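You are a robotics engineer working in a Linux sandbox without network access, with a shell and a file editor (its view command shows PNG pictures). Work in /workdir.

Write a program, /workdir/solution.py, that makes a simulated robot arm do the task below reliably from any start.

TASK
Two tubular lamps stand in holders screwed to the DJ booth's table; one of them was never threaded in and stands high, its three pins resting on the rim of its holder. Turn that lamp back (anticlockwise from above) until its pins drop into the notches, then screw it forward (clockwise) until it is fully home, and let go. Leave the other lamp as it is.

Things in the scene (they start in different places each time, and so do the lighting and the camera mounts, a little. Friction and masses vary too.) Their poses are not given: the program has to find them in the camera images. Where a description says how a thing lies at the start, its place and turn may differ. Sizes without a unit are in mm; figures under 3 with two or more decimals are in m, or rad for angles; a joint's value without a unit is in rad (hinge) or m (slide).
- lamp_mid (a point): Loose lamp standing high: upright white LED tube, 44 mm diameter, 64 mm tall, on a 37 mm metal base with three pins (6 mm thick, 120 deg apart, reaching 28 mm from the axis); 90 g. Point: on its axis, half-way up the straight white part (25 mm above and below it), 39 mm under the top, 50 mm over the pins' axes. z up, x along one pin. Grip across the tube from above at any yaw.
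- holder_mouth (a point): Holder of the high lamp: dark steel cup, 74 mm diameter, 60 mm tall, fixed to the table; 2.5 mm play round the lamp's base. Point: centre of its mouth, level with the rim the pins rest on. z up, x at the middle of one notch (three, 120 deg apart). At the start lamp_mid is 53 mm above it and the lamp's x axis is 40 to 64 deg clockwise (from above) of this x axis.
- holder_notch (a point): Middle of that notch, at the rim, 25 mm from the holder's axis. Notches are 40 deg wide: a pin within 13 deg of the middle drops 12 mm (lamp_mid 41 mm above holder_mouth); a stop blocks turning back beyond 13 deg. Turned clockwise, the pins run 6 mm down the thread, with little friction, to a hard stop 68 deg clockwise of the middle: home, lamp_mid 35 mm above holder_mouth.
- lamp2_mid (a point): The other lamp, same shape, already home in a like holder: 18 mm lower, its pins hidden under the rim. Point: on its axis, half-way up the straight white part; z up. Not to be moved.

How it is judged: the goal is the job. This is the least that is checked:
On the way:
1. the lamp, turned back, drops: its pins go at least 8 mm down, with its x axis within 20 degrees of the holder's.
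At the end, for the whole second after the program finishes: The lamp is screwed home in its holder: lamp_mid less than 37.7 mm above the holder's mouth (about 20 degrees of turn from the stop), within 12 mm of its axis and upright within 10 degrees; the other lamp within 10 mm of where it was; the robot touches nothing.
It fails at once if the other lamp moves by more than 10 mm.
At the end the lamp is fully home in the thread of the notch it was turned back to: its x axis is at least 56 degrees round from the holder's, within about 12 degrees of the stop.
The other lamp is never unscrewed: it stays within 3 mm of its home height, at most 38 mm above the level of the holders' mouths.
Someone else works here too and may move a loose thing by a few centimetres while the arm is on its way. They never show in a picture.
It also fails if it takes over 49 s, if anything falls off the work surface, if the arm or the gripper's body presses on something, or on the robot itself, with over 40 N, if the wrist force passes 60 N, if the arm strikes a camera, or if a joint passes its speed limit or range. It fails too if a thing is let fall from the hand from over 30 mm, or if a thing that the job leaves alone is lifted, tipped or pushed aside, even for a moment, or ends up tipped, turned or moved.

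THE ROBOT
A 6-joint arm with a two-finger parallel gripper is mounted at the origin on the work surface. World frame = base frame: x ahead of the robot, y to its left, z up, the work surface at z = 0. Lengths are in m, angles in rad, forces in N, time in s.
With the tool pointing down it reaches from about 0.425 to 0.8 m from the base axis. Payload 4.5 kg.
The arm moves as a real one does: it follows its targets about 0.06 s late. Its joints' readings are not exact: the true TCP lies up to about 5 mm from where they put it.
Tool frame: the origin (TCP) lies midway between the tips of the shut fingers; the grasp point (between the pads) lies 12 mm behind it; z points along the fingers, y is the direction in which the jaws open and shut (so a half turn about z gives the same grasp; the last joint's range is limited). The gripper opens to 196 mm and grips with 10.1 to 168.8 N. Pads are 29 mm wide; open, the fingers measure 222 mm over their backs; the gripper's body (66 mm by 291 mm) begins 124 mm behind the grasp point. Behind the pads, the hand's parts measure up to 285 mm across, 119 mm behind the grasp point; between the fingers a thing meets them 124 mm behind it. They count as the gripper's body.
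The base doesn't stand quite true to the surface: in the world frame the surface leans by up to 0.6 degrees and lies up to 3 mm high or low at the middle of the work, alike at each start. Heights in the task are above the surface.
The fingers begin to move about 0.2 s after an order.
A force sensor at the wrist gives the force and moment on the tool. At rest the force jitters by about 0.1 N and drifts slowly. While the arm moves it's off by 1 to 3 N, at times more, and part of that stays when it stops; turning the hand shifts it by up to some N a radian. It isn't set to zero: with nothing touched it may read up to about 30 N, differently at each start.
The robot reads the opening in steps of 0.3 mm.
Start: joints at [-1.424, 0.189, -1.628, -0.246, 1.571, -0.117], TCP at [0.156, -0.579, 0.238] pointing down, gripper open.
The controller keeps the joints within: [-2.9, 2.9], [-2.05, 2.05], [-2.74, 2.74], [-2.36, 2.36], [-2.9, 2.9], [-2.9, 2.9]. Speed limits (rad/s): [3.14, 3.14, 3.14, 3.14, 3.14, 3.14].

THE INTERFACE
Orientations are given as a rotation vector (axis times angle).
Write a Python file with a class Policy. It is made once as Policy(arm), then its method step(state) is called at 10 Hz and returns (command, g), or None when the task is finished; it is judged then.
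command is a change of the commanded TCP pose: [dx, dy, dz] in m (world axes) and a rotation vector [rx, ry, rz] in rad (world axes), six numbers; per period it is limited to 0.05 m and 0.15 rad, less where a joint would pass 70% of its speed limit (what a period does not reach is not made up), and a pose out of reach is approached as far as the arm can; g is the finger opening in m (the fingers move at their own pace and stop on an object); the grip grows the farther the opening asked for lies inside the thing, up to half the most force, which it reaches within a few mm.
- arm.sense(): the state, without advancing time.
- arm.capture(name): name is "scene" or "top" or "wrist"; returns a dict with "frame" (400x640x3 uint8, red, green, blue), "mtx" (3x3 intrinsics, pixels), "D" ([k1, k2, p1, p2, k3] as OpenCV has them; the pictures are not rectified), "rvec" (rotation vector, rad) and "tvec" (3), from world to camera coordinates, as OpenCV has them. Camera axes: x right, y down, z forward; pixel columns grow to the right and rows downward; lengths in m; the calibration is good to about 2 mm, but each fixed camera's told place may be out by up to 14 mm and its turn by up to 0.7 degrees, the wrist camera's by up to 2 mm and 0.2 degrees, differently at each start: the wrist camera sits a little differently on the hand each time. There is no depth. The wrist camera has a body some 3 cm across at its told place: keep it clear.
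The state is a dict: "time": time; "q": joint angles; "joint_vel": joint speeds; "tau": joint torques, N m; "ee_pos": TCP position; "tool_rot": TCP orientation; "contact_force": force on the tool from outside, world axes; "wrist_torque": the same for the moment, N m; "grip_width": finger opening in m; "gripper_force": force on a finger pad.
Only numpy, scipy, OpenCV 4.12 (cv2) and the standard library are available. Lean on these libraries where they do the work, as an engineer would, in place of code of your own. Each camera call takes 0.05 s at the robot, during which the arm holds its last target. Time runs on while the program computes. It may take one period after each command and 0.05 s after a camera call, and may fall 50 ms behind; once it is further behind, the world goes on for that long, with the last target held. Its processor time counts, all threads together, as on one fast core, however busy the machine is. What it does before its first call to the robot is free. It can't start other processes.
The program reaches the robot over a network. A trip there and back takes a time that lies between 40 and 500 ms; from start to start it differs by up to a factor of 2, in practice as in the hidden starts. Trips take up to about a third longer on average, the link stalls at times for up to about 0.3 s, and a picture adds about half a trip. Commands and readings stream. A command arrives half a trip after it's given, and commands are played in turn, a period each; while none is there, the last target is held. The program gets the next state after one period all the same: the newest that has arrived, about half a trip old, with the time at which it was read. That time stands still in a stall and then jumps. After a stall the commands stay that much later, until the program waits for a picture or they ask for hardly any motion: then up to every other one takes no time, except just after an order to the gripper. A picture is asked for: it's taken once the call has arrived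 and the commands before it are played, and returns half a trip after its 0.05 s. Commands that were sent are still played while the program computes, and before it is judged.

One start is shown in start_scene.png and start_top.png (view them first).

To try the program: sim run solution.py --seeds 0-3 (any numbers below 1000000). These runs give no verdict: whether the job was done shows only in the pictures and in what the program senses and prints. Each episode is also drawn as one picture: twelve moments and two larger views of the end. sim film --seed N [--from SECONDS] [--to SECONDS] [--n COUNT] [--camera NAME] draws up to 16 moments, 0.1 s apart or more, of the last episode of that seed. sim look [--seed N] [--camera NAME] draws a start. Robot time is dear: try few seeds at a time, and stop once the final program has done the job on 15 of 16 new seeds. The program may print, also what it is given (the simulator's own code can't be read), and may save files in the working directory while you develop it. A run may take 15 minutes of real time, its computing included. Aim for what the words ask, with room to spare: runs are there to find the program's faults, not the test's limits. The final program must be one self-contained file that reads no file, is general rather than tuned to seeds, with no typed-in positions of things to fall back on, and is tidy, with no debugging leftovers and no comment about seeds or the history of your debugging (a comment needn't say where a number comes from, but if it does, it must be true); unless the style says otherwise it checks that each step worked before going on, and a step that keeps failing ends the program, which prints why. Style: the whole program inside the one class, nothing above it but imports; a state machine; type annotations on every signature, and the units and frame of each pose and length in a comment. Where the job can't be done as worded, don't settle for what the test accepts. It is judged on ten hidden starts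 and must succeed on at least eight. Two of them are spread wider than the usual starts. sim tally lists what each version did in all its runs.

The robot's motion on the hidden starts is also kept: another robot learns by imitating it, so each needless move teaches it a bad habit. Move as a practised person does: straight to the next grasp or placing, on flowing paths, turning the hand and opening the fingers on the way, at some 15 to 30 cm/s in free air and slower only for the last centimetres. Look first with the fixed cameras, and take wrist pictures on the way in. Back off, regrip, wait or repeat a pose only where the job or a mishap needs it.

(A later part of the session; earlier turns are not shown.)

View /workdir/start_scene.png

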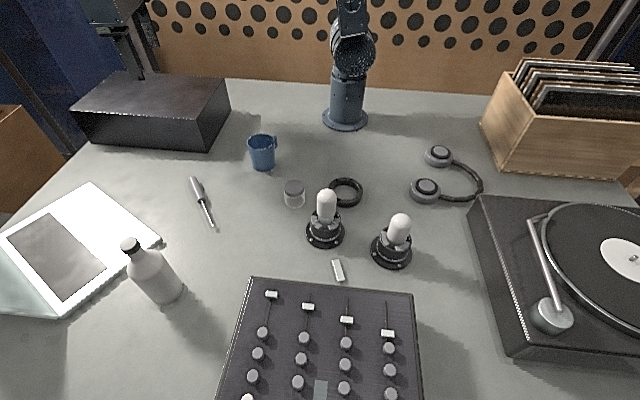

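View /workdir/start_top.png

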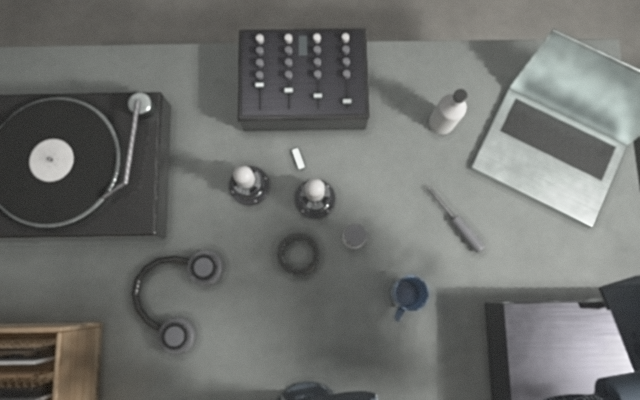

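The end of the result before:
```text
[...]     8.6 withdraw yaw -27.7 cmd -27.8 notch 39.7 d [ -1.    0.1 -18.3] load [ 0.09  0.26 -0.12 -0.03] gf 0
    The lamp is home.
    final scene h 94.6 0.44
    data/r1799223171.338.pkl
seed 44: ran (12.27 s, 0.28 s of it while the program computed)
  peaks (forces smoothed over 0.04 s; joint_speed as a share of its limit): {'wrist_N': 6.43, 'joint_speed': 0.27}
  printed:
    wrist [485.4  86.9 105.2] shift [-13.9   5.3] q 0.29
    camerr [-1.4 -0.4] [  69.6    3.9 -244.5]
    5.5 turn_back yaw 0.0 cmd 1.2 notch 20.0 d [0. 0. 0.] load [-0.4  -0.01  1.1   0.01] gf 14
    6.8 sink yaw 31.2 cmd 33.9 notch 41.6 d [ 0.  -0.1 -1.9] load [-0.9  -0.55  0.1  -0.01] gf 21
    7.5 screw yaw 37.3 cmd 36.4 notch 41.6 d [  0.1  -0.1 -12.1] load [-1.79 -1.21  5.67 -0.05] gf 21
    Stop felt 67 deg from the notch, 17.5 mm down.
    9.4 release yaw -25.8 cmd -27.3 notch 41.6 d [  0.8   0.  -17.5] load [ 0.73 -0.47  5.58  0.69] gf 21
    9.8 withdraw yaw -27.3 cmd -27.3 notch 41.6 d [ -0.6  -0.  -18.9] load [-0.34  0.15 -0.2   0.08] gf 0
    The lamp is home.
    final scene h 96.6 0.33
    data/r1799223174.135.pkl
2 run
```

```bash
cd /workdir; sed -n 1,300p solution.py; python3 -m pyflakes solution.py 2>&1 | head -3; awk 'length>112' solution.py
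```

```text
from collections import deque
from typing import Any, Callable, Optional

import cv2
import numpy as np
from scipy import ndimage, optimize
from scipy.interpolate import BPoly
from scipy.spatial.transform import Rotation


class Policy:
    """Turns the high lamp back into its notches, screws it home and lets go.

    A state machine:
    survey -> travel -> aim -> descend -> grip -> turn_back -> sink -> screw -> release -> withdraw.
    The cameras find the lamp; the notch and the end stop are found by feel.

    Units are m, rad, N, N m and s, and points are in the world frame unless a comment says
    otherwise. A "pose" is [x, y, z, yaw] of the TCP with the tool pointing down; yaw grows
    anticlockwise from above. A "view" is a camera's answer with the entries added by `look`.
    """

    PERIOD = 0.1  # s
    DEG = np.pi / 180  # rad
    TRIES = 3  # failures of one step that end the program
    DEADLINE = 42.0  # s, the latest time to let go

    # Outlines, as (radius, height) in m: the tube about lamp_mid, the holder about its foot.
    TUBE = np.array([(0.022, -0.025), (0.022, 0.025), (0.0203, 0.0304), (0.0156, 0.0349),
                     (0.0084, 0.0379), (0.0, 0.039)])
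    CUP = np.array([(0.037, 0.005), (0.037, 0.060)])
    FLANGE = np.array([(0.050, 0.0), (0.050, 0.004)])
    MID_HIGH = 0.113  # m above the table: lamp_mid with the pins on the rim
    MID_HOME = 0.095  # m above the table: lamp_mid when home
    PIN_REACH = 0.025  # m from the axis, where the pins bear
    NOTCH_DEPTH = 0.012  # m
    THREAD_DEPTH = 0.006  # m
    NOTCH_HALF = 20 * DEG  # rad, from a notch's middle to its edge
    THREAD_START = 20 * DEG  # rad clockwise of the notch's middle
    THREAD_END = 68 * DEG  # rad clockwise of the notch's middle
    SWEEP = (15 * DEG, 80 * DEG)  # rad back from the grasp: where the notch is sought

    WHITE = 0.25  # log contrast with the table of a clearly seen tube
    DARK = 0.45  # log contrast with the table of a clearly seen holder
    LEAST_QUALITY = 0.13  # of an outline's fit, for it to pass as a lamp

    HOVER_Z = 0.205  # m, TCP height for the wrist picture
    CRUISE_Z = 0.27  # m, TCP height that the way there bends towards
    GRASP_Z = MID_HIGH - 0.003  # m, TCP height: the pads hold the tube's upper half
    CLEAR_Z = 0.18  # m, TCP height that is clear of the lamp
    OPEN = 0.070  # m between the fingers
    SHUT = 0.0431  # m between the fingers: a light grip, so the tube slips before anything is hurt

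    RIM_PRESS = 7.0  # N on the rim while the notch is sought
    THREAD_PRESS = 3.0  # N on the thread
    BLOCKED = 15.0  # N that mean something is in the way
    STOP_TORQUE = 0.2  # N m that mean the stop, where it is expected
    JAM_TORQUE = 0.45  # N m that mean a jam, anywhere else

    # ------------------------------------------------------------------ state machine

    def __init__(self, arm: Any) -> None:
        self.arm = arm
        self.state: Optional[Callable[[], None]] = self.survey
        self.ticks = 0  # periods spent in this state
        self.failures: dict[str, int] = {}
        self.trouble = ""  # why the job was given up
        self.reading: dict[str, Any] = {}
        self.fresh = True  # False while the link stalls and the reading is an old one
        self.pose = np.zeros(4)  # as read
        self.target = np.zeros(4)  # pose commanded
        self.path: deque[np.ndarray] = deque()  # poses still to command, one a period
        self.opening = self.OPEN  # m, commanded
        self.tare = np.zeros(4)  # world force (N) and moment about z (N m) with nothing touched
        self.lamp = np.zeros(2)  # m, world x and y of the high lamp's axis
        self.grasp = np.zeros(4)  # pose at which the lamp was gripped
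        self.rate = 0.0  # rad/s about world z, commanded
        self.sense = 1.0  # +1 while the notch is sought anticlockwise, -1 clockwise
        self.pressed = False  # whether the pins have been felt on the rim
        self.rim_z = 0.0  # m, TCP height with the pins on the rim
        self.give = 0.0  # m by which the target lies below the hand while it presses on the rim
        self.notch = 0.0  # rad, hand's yaw that puts the pins in the middle of the notches

    def step(self, state: dict[str, Any]) -> Optional[tuple[np.ndarray, float]]:
        """Runs the machine for one period; a state just entered acts in the same period."""
        first = not self.reading
        self.fresh = first or state["time"] > self.reading["time"]
        self.reading = state
        tool_x = Rotation.from_rotvec(state["tool_rot"]).apply([1.0, 0.0, 0.0])
        turn = np.arctan2(tool_x[1], tool_x[0]) - self.pose[3]
        self.pose = np.r_[state["ee_pos"], self.pose[3] + (turn + np.pi) % (2 * np.pi) - np.pi]
        if first:
            self.target = self.pose.copy()
        if state["time"] > self.DEADLINE and self.state not in (self.release, self.withdraw):
            self.give_up("time ran out")

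        before = self.target.copy()
        while self.state is not None:
            running = self.state
            running()
            if self.state == running:
                self.ticks += 1
                move = self.target - before
                return np.r_[move[:3], 0.0, 0.0, move[3]], self.opening
        print(f"Gave up: {self.trouble}." if self.trouble else "The lamp is home.")
        return None

    def enter(self, state: Optional[Callable[[], None]]) -> None:
        self.state, self.ticks = state, 0

    def may_retry(self, why: str) -> bool:
        """Counts a failure, and gives the job up if it keeps coming back."""
        print(f"{self.reading['time']:.1f} s: {why}")
        self.failures[why] = self.failures.get(why, 0) + 1
        if self.failures[why] >= self.TRIES:
            self.give_up(why)
        return not self.trouble

    def give_up(self, why: str) -> None:
        self.trouble = why
        self.enter(self.release if self.target[2] < self.CLEAR_Z else None)

    # ------------------------------------------------------------------ states

    def survey(self) -> None:
        """Finds both lamps with the fixed cameras and sets off for the higher one."""
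        views = [self.look("scene"), self.look("top")]
        lamps = self.find_lamps(views)
        if len(lamps) < 2:
            self.may_retry("the fixed cameras do not show two lamps")
            return
        # Three measures of the difference in height: each camera alone, and both together.
        heights = [np.r_[mids[:, 2], self.triangulate(views, mids)[2]] for mids in lamps]
        gap = np.median(heights[0] - heights[1])
        if abs(gap) < 0.3 * (self.MID_HIGH - self.MID_HOME):
            self.may_retry("neither lamp stands clearly higher")
            return
        self.lamp = lamps[0 if gap > 0 else 1][:, :2].mean(axis=0)

        # The hand keeps its yaw, unless the last joint would lack room for the turns to come.
        swing = np.arctan2(self.lamp[1], self.lamp[0]) - np.arctan2(self.pose[1], self.pose[0])
        last_joint = self.reading["q"][5] + swing
        yaw = self.target[3] + last_joint - np.clip(last_joint, -1.0, 1.9)
        hover = np.r_[self.lamp, self.HOVER_Z, yaw]
        bends = [self.target + share * (hover - self.target) for share in (0.4, 0.9)]
        for bend in bends:
            bend[:2] *= max(1.0, 0.47 / np.linalg.norm(bend[:2]))  # stay outside the inner reach
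            bend[2] = self.CRUISE_Z
        self.plan([*bends, hover], speed=0.28)
        self.enter(self.travel)

    def travel(self) -> None:
        if not self.follow():
            self.enter(self.aim)

    def aim(self) -> None:
        """Places the lamp with the wrist camera, which shares the arm's errors."""
        view = self.look("wrist")
        mid, quality = self.fit_lamp(view, self.lamp, span=0.06)
        if quality < self.LEAST_QUALITY:
            if self.may_retry("the wrist camera does not show the lamp"):
                self.plan([self.target + [0.0, 0.0, 0.04, 0.0]], speed=0.15)
                self.enter(self.travel)
            return
        self.lamp = mid[:2] - self.camera_error(view)
        above = np.r_[self.lamp, self.HOVER_Z, self.target[3]]
        if np.linalg.norm(self.lamp - self.target[:2]) > 0.03:
            if self.may_retry("the lamp is not under the hand"):
                self.plan([above], speed=0.15)
                self.enter(self.travel)
            return
        self.plan([above, above, np.r_[self.lamp, self.GRASP_Z, above[3]]], speed=0.16)
        self.enter(self.descend)

    def descend(self) -> None:
        if self.ticks == 0:
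            self.tare += self.load()
        if np.linalg.norm(self.load()[:3]) > self.BLOCKED:
            self.start_over("the fingers met something on the way down")
        elif not self.follow():
            self.enter(self.grip)
        elif not self.path:
            self.opening = self.SHUT

    def grip(self) -> None:
        width, squeeze = self.reading["grip_width"], self.reading["gripper_force"]
        diameter = 2 * self.TUBE[0, 0]
        if width > diameter + 0.006:
            self.tare += self.load()
        if squeeze > 8.0 and abs(width - diameter) < 0.003:
            self.grasp = self.pose.copy()
            self.rate, self.sense, self.pressed = 0.0, 1.0, False
            self.rim_z, self.notch = self.pose[2], self.pose[3] + self.NOTCH_HALF
            self.enter(self.turn_back)
        elif self.ticks > 20:
            self.start_over("the fingers did not close on the tube")
        elif self.ticks > 10 and abs(width - self.opening) < 0.001:
            self.opening -= 0.0001

    def turn_back(self) -> None:
        """Turns with the pins pressed lightly on the rim, until they give way into the notches."""
        press = self.load()[2]
        turned = self.target[3] - self.grasp[3]
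        if self.rim_z - self.pose[2] > 0.0012 and press < self.RIM_PRESS:
            self.enter(self.sink)
            return
        swept = turned > self.SWEEP[1] if self.sense > 0 else turned < self.SWEEP[0]
        if swept:
            self.sense = -self.sense
            if not self.may_retry("the pins did not drop"):
                return

        borne = press > self.RIM_PRESS / 2
        if borne:
            self.pressed = True
            self.give = self.pose[2] - self.target[2]
            self.notch = self.pose[3] + self.sense * self.NOTCH_HALF
            self.bear_down(self.RIM_PRESS)
        else:
            self.target[2] -= self.fresh * (0.0003 if self.pressed else 0.00022)
        self.centre()
        brisk = borne or (not self.pressed and turned < self.SWEEP[0])
        self.turn(self.sense * (32 if brisk else 12) * self.DEG)

    def sink(self) -> None:
        """Lowers the lamp to the floor of the notches, turning on towards their middle."""
        press = self.load()[2]
        depth = self.grasp[2] - self.pose[2]
        floor = self.grasp[2] - self.NOTCH_DEPTH - 0.8 * self.give
        if depth > self.NOTCH_DEPTH - 0.003 and (self.target[2] <= floor or press > self.RIM_PRESS):
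            self.enter(self.screw)
        elif press > self.BLOCKED or self.ticks > 40:
            if self.may_retry("the pins caught on their way into the notches"):
                self.rim_z, self.target[2] = self.pose[2], self.pose[2] - self.give
                self.enter(self.turn_back)
        else:
            self.centre()
            # The target leads the hand by little until the way down has proved free.
            lowest = max(floor, self.pose[2] - 0.003 - 2.0 * max(depth, 0.0))
            descent = min(0.0008 + 0.0004 * self.ticks, 0.0025, 0.6 * (self.target[2] - floor) + 0.0005)
            self.target[2] = min(self.target[2], max(lowest, self.target[2] - descent))
            short = self.sense * (self.notch - self.target[3]) - 4 * self.DEG
            self.turn(self.sense * np.clip(4.0 * short, 0.0, 15 * self.DEG))

    def screw(self) -> None:
        """Turns clockwise, following the thread down, until the stop is felt."""
        turned = self.notch - self.pose[3]
        depth = self.grasp[2] - self.pose[2]
        # Off centre, one pin meets its stop early and pushes sideways: that moment does not count.
        load = self.load()
        couple = load[3] - self.PIN_REACH * np.linalg.norm(load[:2])
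        near_home = (depth > self.NOTCH_DEPTH + self.THREAD_DEPTH - 0.0025
                     and turned > self.THREAD_END - 12 * self.DEG)
        if near_home and couple > self.STOP_TORQUE:
            print(f"Stop felt {turned / self.DEG:.0f} deg from the notch, {1000 * depth:.1f} mm down.")
            self.enter(self.release)
        elif couple > self.JAM_TORQUE:
            if self.may_retry("the lamp jammed short of home"):
                self.enter(self.unjam)
        elif turned > self.THREAD_END + 25 * self.DEG:
            self.give_up("no stop was felt at the end of the thread")
        else:
            left = self.THREAD_END - (self.notch - self.target[3])
            self.run_thread(-np.clip(3.0 * left, 14 * self.DEG, 48 * self.DEG))

    def unjam(self) -> None:
        """Eases the lamp back a little before it is screwed on."""
        if self.ticks < 12:
            self.run_thread(20 * self.DEG if self.ticks < 8 and self.target[3] < self.notch else 0.0)
        else:
            self.enter(self.screw)

    def release(self) -> None:
        self.opening = self.OPEN
        if self.reading["grip_width"] > 2 * self.TUBE[0, 0] + 0.006:
            self.plan([np.r_[self.target[:2], self.CLEAR_Z, self.target[3]]], speed=0.18)
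            self.enter(self.withdraw)
        elif self.ticks > 30:
            self.trouble = "the fingers did not open"
            self.enter(None)

    def withdraw(self) -> None:
        if self.follow():
            return
        if self.pose[2] > self.CLEAR_Z - 0.02:
            self.enter(None)
        elif self.ticks > 30:
            self.trouble = "the hand did not come clear of the lamp"
            self.enter(None)

    def start_over(self, why: str) -> None:
        """Opens the fingers and goes back up for another wrist picture."""
        if self.may_retry(why):
            self.opening = self.OPEN
            self.plan([np.r_[self.target[:2], self.HOVER_Z, self.target[3]]], speed=0.15)
            self.enter(self.travel)

    # ------------------------------------------------------------------ motion and touch

    def plan(self, controls: list[np.ndarray], speed: float) -> None:
```

```bash
cd /workdir; sed -i 's/self\.sense\b/self.direction/g' solution.py; sed -i 's/^    HOVER_Z = 0.205  # m, TCP height/    HOVER_Z = 0.205  # m, world TCP height/; s/^    CRUISE_Z = 0.27  # m, TCP height/    CRUISE_Z = 0.27  # m, world TCP height/; s/# m, TCP height: the pads/# m, world TCP height: the pads/; s/# m, TCP height that is clear/# m, world TCP height that is clear/; s/# m, TCP height with the pins/# m, world TCP height with the pins/; s/# m, commanded$/# m between the fingers, commanded/; s/# as read$/# pose as read/' solution.py; grep -n "arm.sense" solution.py; sim run solution.py --seeds 100-107
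```

```text
479:        hand = self.arm.sense()
seed 100: ran (12.72 s, 0.46 s of it while the program computed)
  peaks (forces smoothed over 0.04 s; joint_speed as a share of its limit): {'wrist_N': 8.22, 'joint_speed': 0.27}
  printed:
    Stop felt 70 deg from the notch, 17.5 mm down.
    The lamp is home.
seed 101: ran (12.94 s, 0.38 s of it while the program computed)
  peaks (forces smoothed over 0.04 s; joint_speed as a share of its limit): {'wrist_N': 9.94, 'joint_speed': 0.27}
  printed:
    Stop felt 73 deg from the notch, 17.6 mm down.
    The lamp is home.
seed 102: ran (12.27 s, 0.48 s of it while the program computed)
  peaks (forces smoothed over 0.04 s; joint_speed as a share of its limit): {'wrist_N': 8.22, 'joint_speed': 0.27}
  printed:
    Stop felt 67 deg from the notch, 17.5 mm down.
    The lamp is home.
seed 103: ran (11.95 s, 0.5 s of it while the program computed)
  peaks (forces smoothed over 0.04 s; joint_speed as a share of its limit): {'wrist_N': 8.17, 'joint_speed': 0.27}
  printed:
    Stop felt 68 deg from the notch, 17.5 mm down.
    The lamp is home.
seed 104: ran (12.24 s, 0.38 s of it while the program computed)
  peaks (forces smoothed over 0.04 s; joint_speed as a share of its limit): {'wrist_N': 6.56, 'joint_speed': 0.27}
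  printed:
    Stop felt 67 deg from the notch, 17.6 mm down.
    The lamp is home.
seed 105: ran (13.52 s, 0.38 s of it while the program computed)
  peaks (forces smoothed over 0.04 s; joint_speed as a share of its limit): {'wrist_N': 17.27, 'joint_speed': 0.27}
  printed:
    Stop felt 70 deg from the notch, 17.7 mm down.
    The lamp is home.
seed 106: ran (11.81 s, 0.33 s of it while the program computed)
  peaks (forces smoothed over 0.04 s; joint_speed as a share of its limit): {'wrist_N': 16.74, 'joint_speed': 0.27}
  printed:
    Stop felt 68 deg from the notch, 17.7 mm down.
    The lamp is home.
seed 107: ran (13.05 s, 0.34 s of it while the program computed)
  peaks (forces smoothed over 0.04 s; joint_speed as a share of its limit): {'wrist_N': 11.08, 'joint_speed': 0.27}
  printed:
    Stop felt 70 deg from the notch, 17.7 mm down.
    The lamp is home.
seed 100 drawn, picture: /workdir/pics/film_74_100.png
seed 101 drawn, picture: /workdir/pics/film_74_101.png
seed 102 drawn, picture: /workdir/pics/film_74_102.png
seed 103 drawn, picture: /workdir/pics/film_74_103.png
seed 104 drawn, picture: /workdir/pics/film_74_104.png
seed 105 drawn, picture: /workdir/pics/film_74_105.png
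seed 106 drawn, picture: /workdir/pics/film_74_106.png
seed 107 drawn, picture: /workdir/pics/film_74_107.png
8 run
```

```bash
cd /workdir; sim run solution.py --seeds 108-115 | grep -v drawn; python3 - <<'E'
import cv2,glob,numpy as np
for n,rng in(('m',range(100,108)),('m2',range(108,116))):
    T=[]
    for s in rng:
        im=cv2.imread(glob.glob(f'pics/film_*_{s}.png')[0])
        a=cv2.resize(im[40:190,20:260],(480,300),interpolation=cv2.INTER_CUBIC); b=cv2.resize(im[490:640,920:1160],(480,300),interpolation=cv2.INTER_CUBIC)
        cv2.putText(a,str(s),(5,290),0,0.8,(0,255,255),2); T.append(np.hstack([a,b]))
    cv2.imwrite(n+'.png',np.vstack([np.hstack(T[i:i+2]) for i in range(0,8,2)]))
E
```

View /workdir/m.png

View /workdir/m2.png

```text
seed 108: ran (13.32 s, 0.44 s of it while the program computed)
  peaks (forces smoothed over 0.04 s; joint_speed as a share of its limit): {'wrist_N': 11.48, 'joint_speed': 0.27}
  printed:
    Stop felt 71 deg from the notch, 17.5 mm down.
    The lamp is home.
seed 109: ran (12.06 s, 0.48 s of it while the program computed)
  peaks (forces smoothed over 0.04 s; joint_speed as a share of its limit): {'wrist_N': 13.13, 'joint_speed': 0.27}
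  printed:
    Stop felt 69 deg from the notch, 17.7 mm down.
    The lamp is home.
seed 110: ran (12.7 s, 0.35 s of it while the program computed)
  peaks (forces smoothed over 0.04 s; joint_speed as a share of its limit): {'wrist_N': 10.58, 'joint_speed': 0.27}
  printed:
    Stop felt 71 deg from the notch, 17.5 mm down.
    The lamp is home.
seed 111: ran (12.99 s, 0.35 s of it while the program computed)
  peaks (forces smoothed over 0.04 s; joint_speed as a share of its limit): {'wrist_N': 14.26, 'joint_speed': 0.27}
  printed:
    Stop felt 67 deg from the notch, 17.7 mm down.
    The lamp is home.
seed 112: ran (12.21 s, 0.39 s of it while the program computed)
  peaks (forces smoothed over 0.04 s; joint_speed as a share of its limit): {'wrist_N': 10.82, 'joint_speed': 0.27}
  printed:
    Stop felt 69 deg from the notch, 17.6 mm down.
    The lamp is home.
seed 113: ran (12.53 s, 0.38 s of it while the program computed)
  peaks (forces smoothed over 0.04 s; joint_speed as a share of its limit): {'wrist_N': 17.14, 'joint_speed': 0.27}
  printed:
    Stop felt 69 deg from the notch, 17.7 mm down.
    The lamp is home.
seed 114: ran (11.44 s, 0.4 s of it while the program computed)
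  peaks (forces smoothed over 0.04 s; joint_speed as a share of its limit): {'wrist_N': 8.28, 'joint_speed': 0.27}
  printed:
    Stop felt 67 deg from the notch, 17.6 mm down.
    The lamp is home.
seed 115: ran (11.59 s, 0.17 s of it while the program computed)
  peaks (forces smoothed over 0.04 s; joint_speed as a share of its limit): {'wrist_N': 12.71, 'joint_speed': 0.27}
  printed:
    Stop felt 67 deg from the notch, 17.8 mm down.
    The lamp is home.
8 run
```

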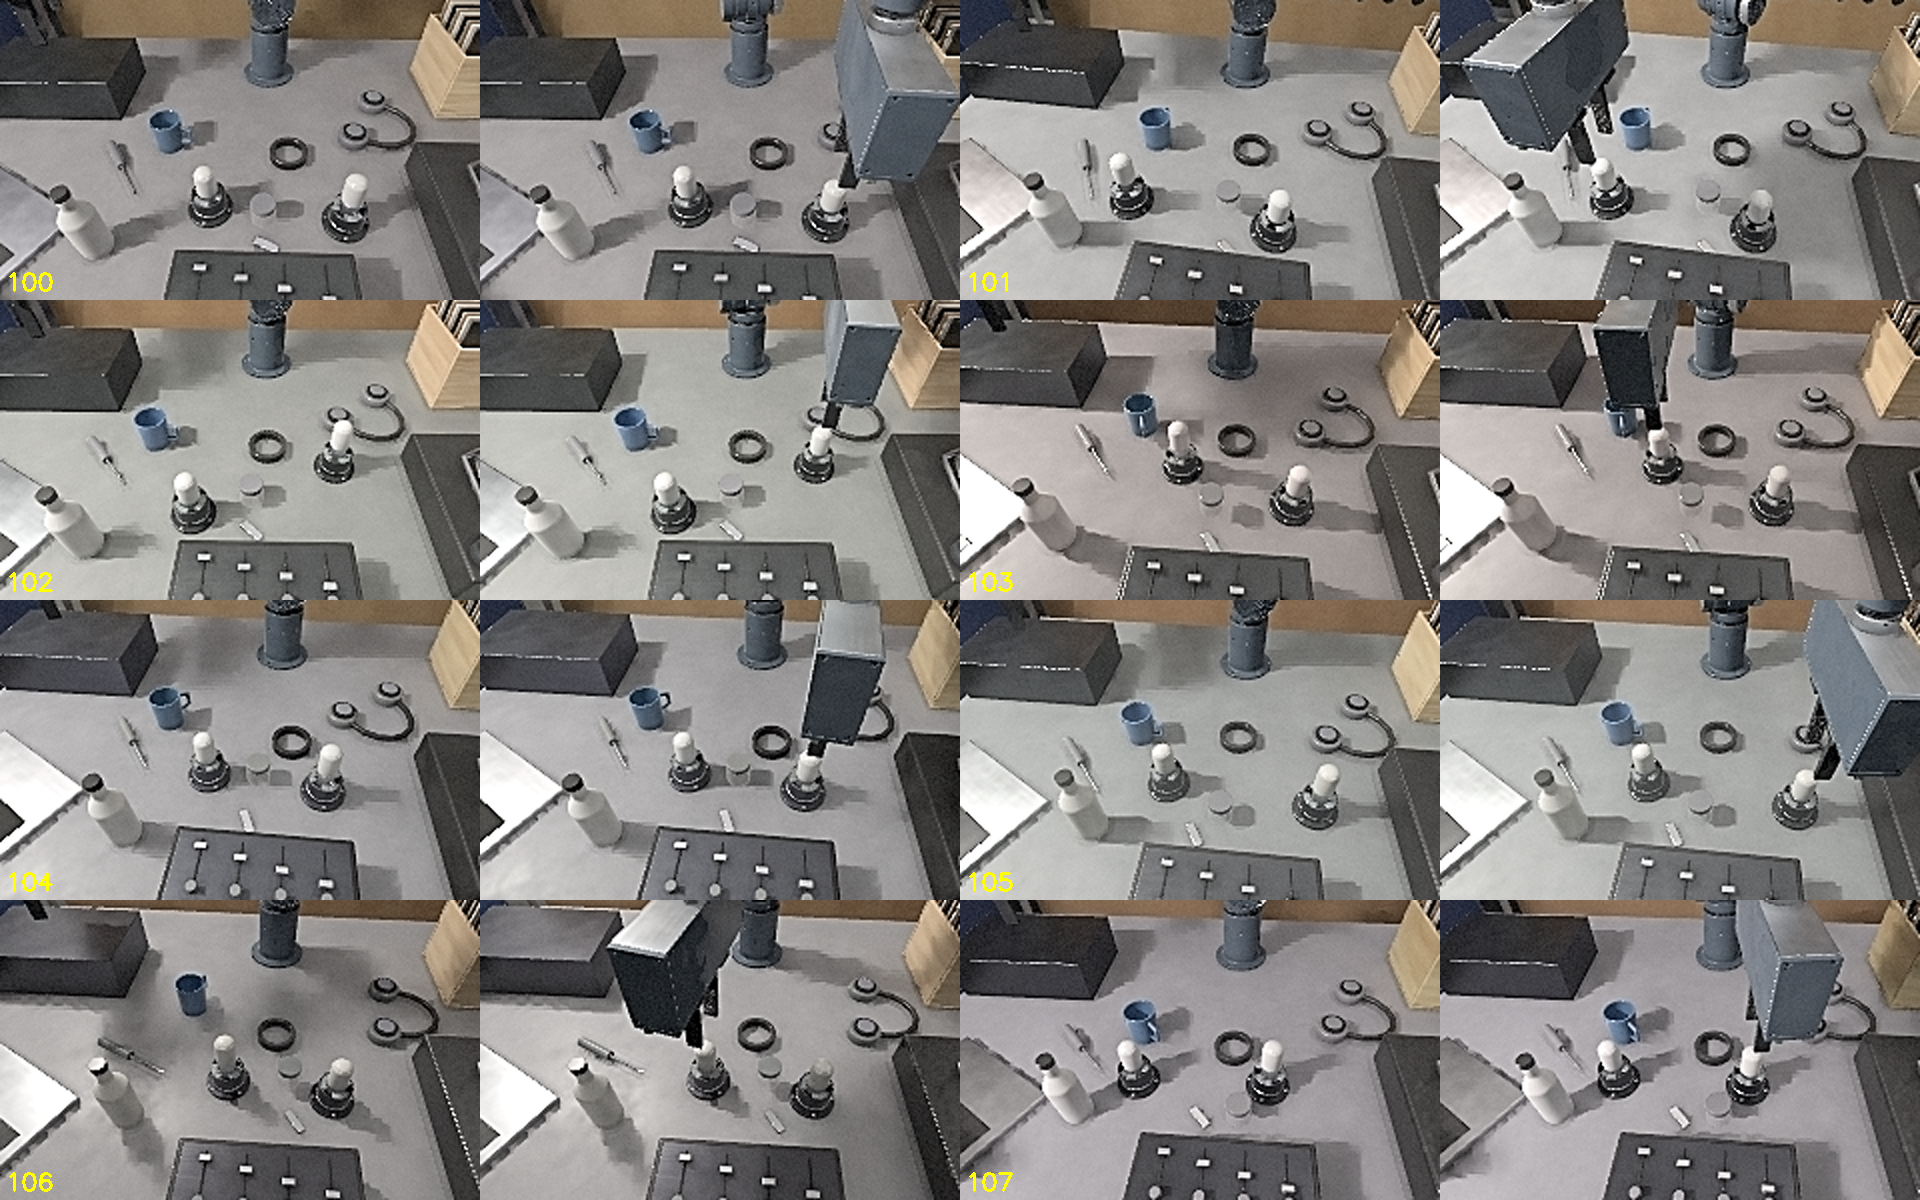

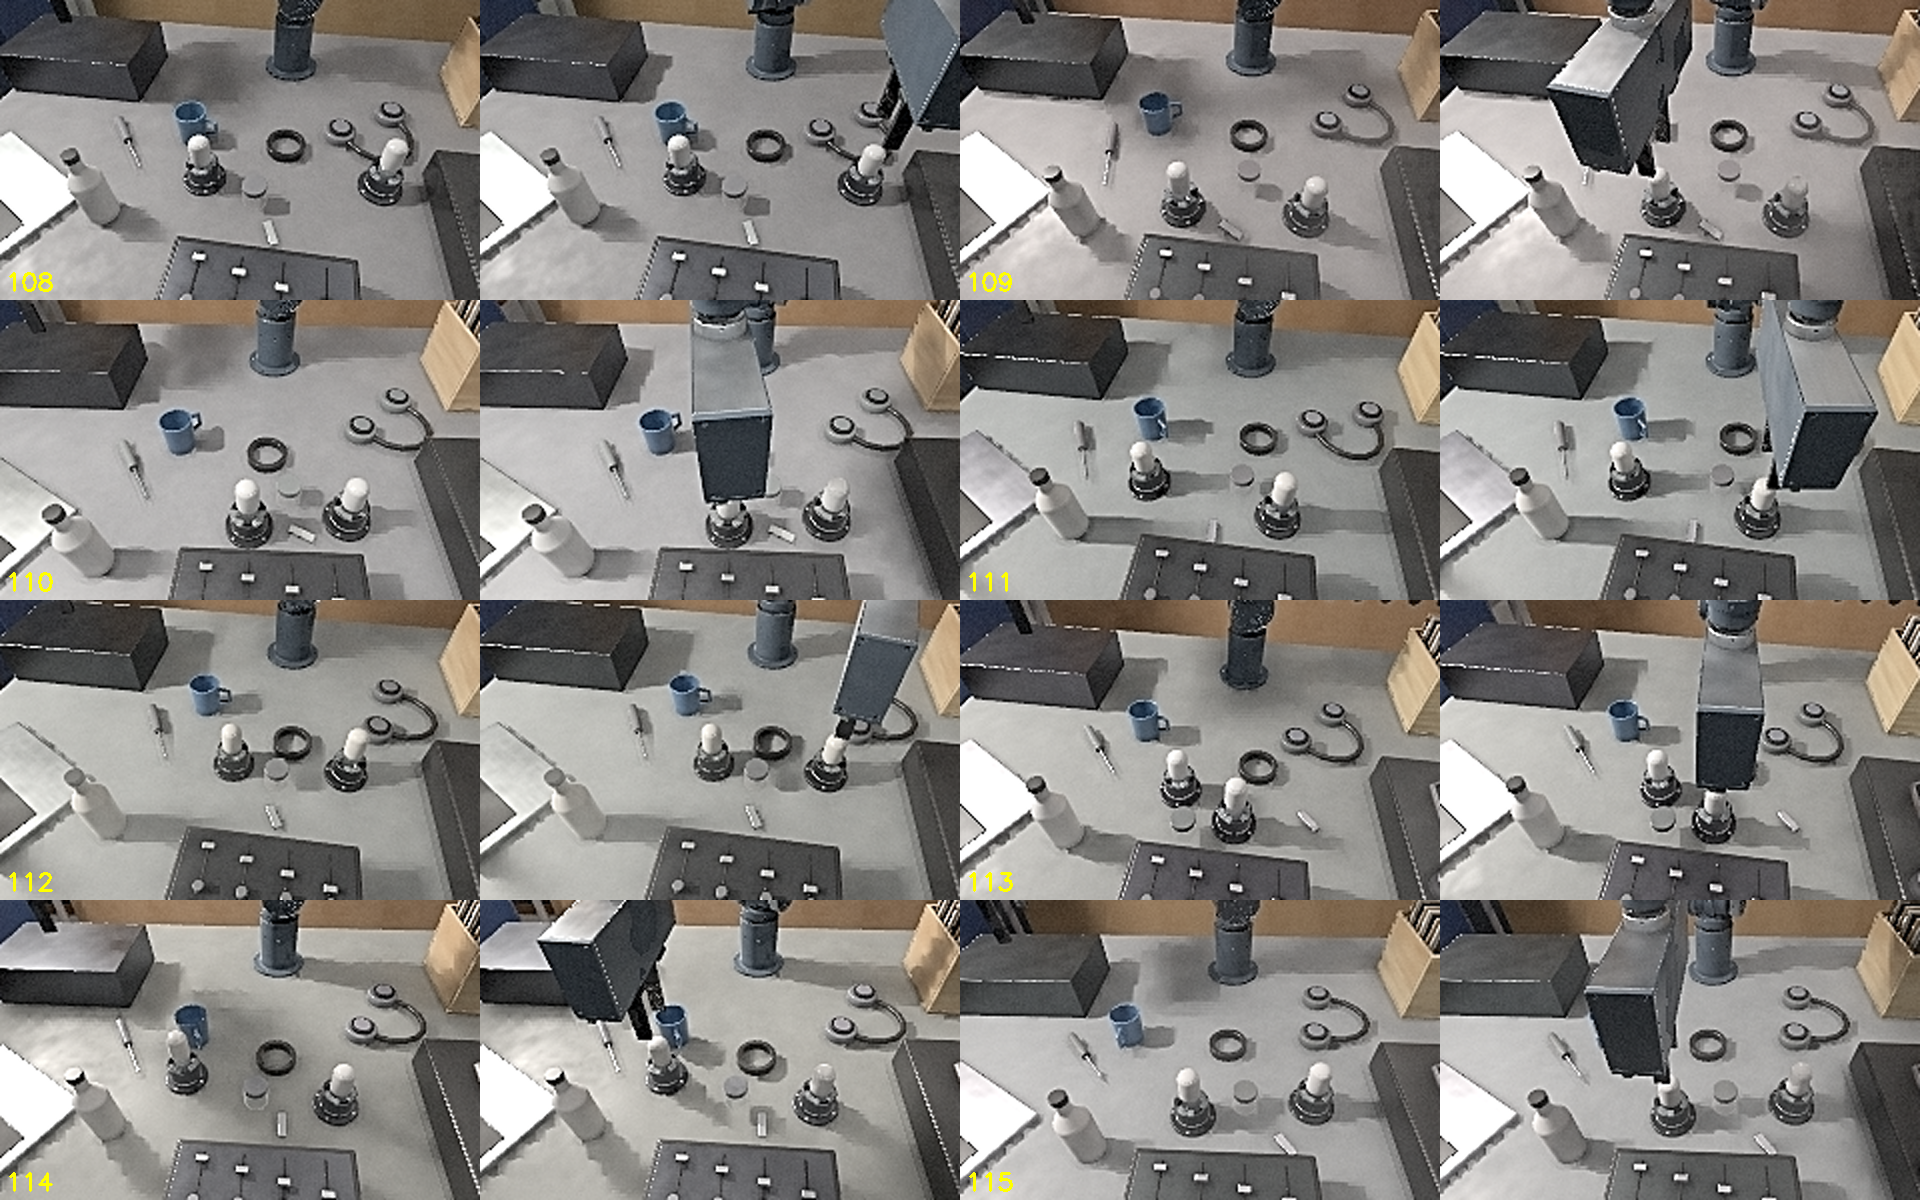

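```bash
cd /workdir; sim tally | tail -8; mkdir -p scratch; mv a.py b.py c.py q.py dev*.py ex?.py f?.py feat.py fg.py inj.py off.py plot.py probe.py unw.py vis*.py wrap.py *.pkl m.png m2.png data scratch/; ls; grep -niE "seed|open\(|pickle|debug" solution.py
```

```text
version 4, ex2.py: 1 runs, on seeds 3; peak wrist force 10 N, highest fall 0 mm, largest shift of a thing to be left alone 0 mm
version 5, dev.py: 3 runs, on seeds 0-2; peak wrist force 12 N, highest fall 0 mm, largest shift of a thing to be left alone 0 mm
version 6, dev.py: 4 runs, on seeds 14-15,20-21; peak wrist force 12 N, highest fall 0 mm, largest shift of a thing to be left alone 0 mm
version 7, dev.py: 4 runs, on seeds 20-23; peak wrist force 18 N, highest fall 0 mm, largest shift of a thing to be left alone 0 mm
version 8, dev.py: 4 runs, on seeds 22-25; peak wrist force 21 N, highest fall 0 mm, largest shift of a thing to be left alone 0 mm
version 9, dev2.py: 1 runs, on seeds 25; peak wrist force 24 N, highest fall 0 mm, largest shift of a thing to be left alone 0 mm
version 10, dev.py: 2 runs, on seeds 24,44; peak wrist force 20 N, highest fall 0 mm, largest shift of a thing to be left alone 0 mm
version 11, solution.py as it stands: 16 runs, on seeds 100-115; peak wrist force 17 N, highest fall 0 mm, largest shift of a thing to be left alone 0 mm
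pics
scratch
solution.py
start_scene.png
start_top.png
mv: cannot stat 'fg.py': No such file or directory
```

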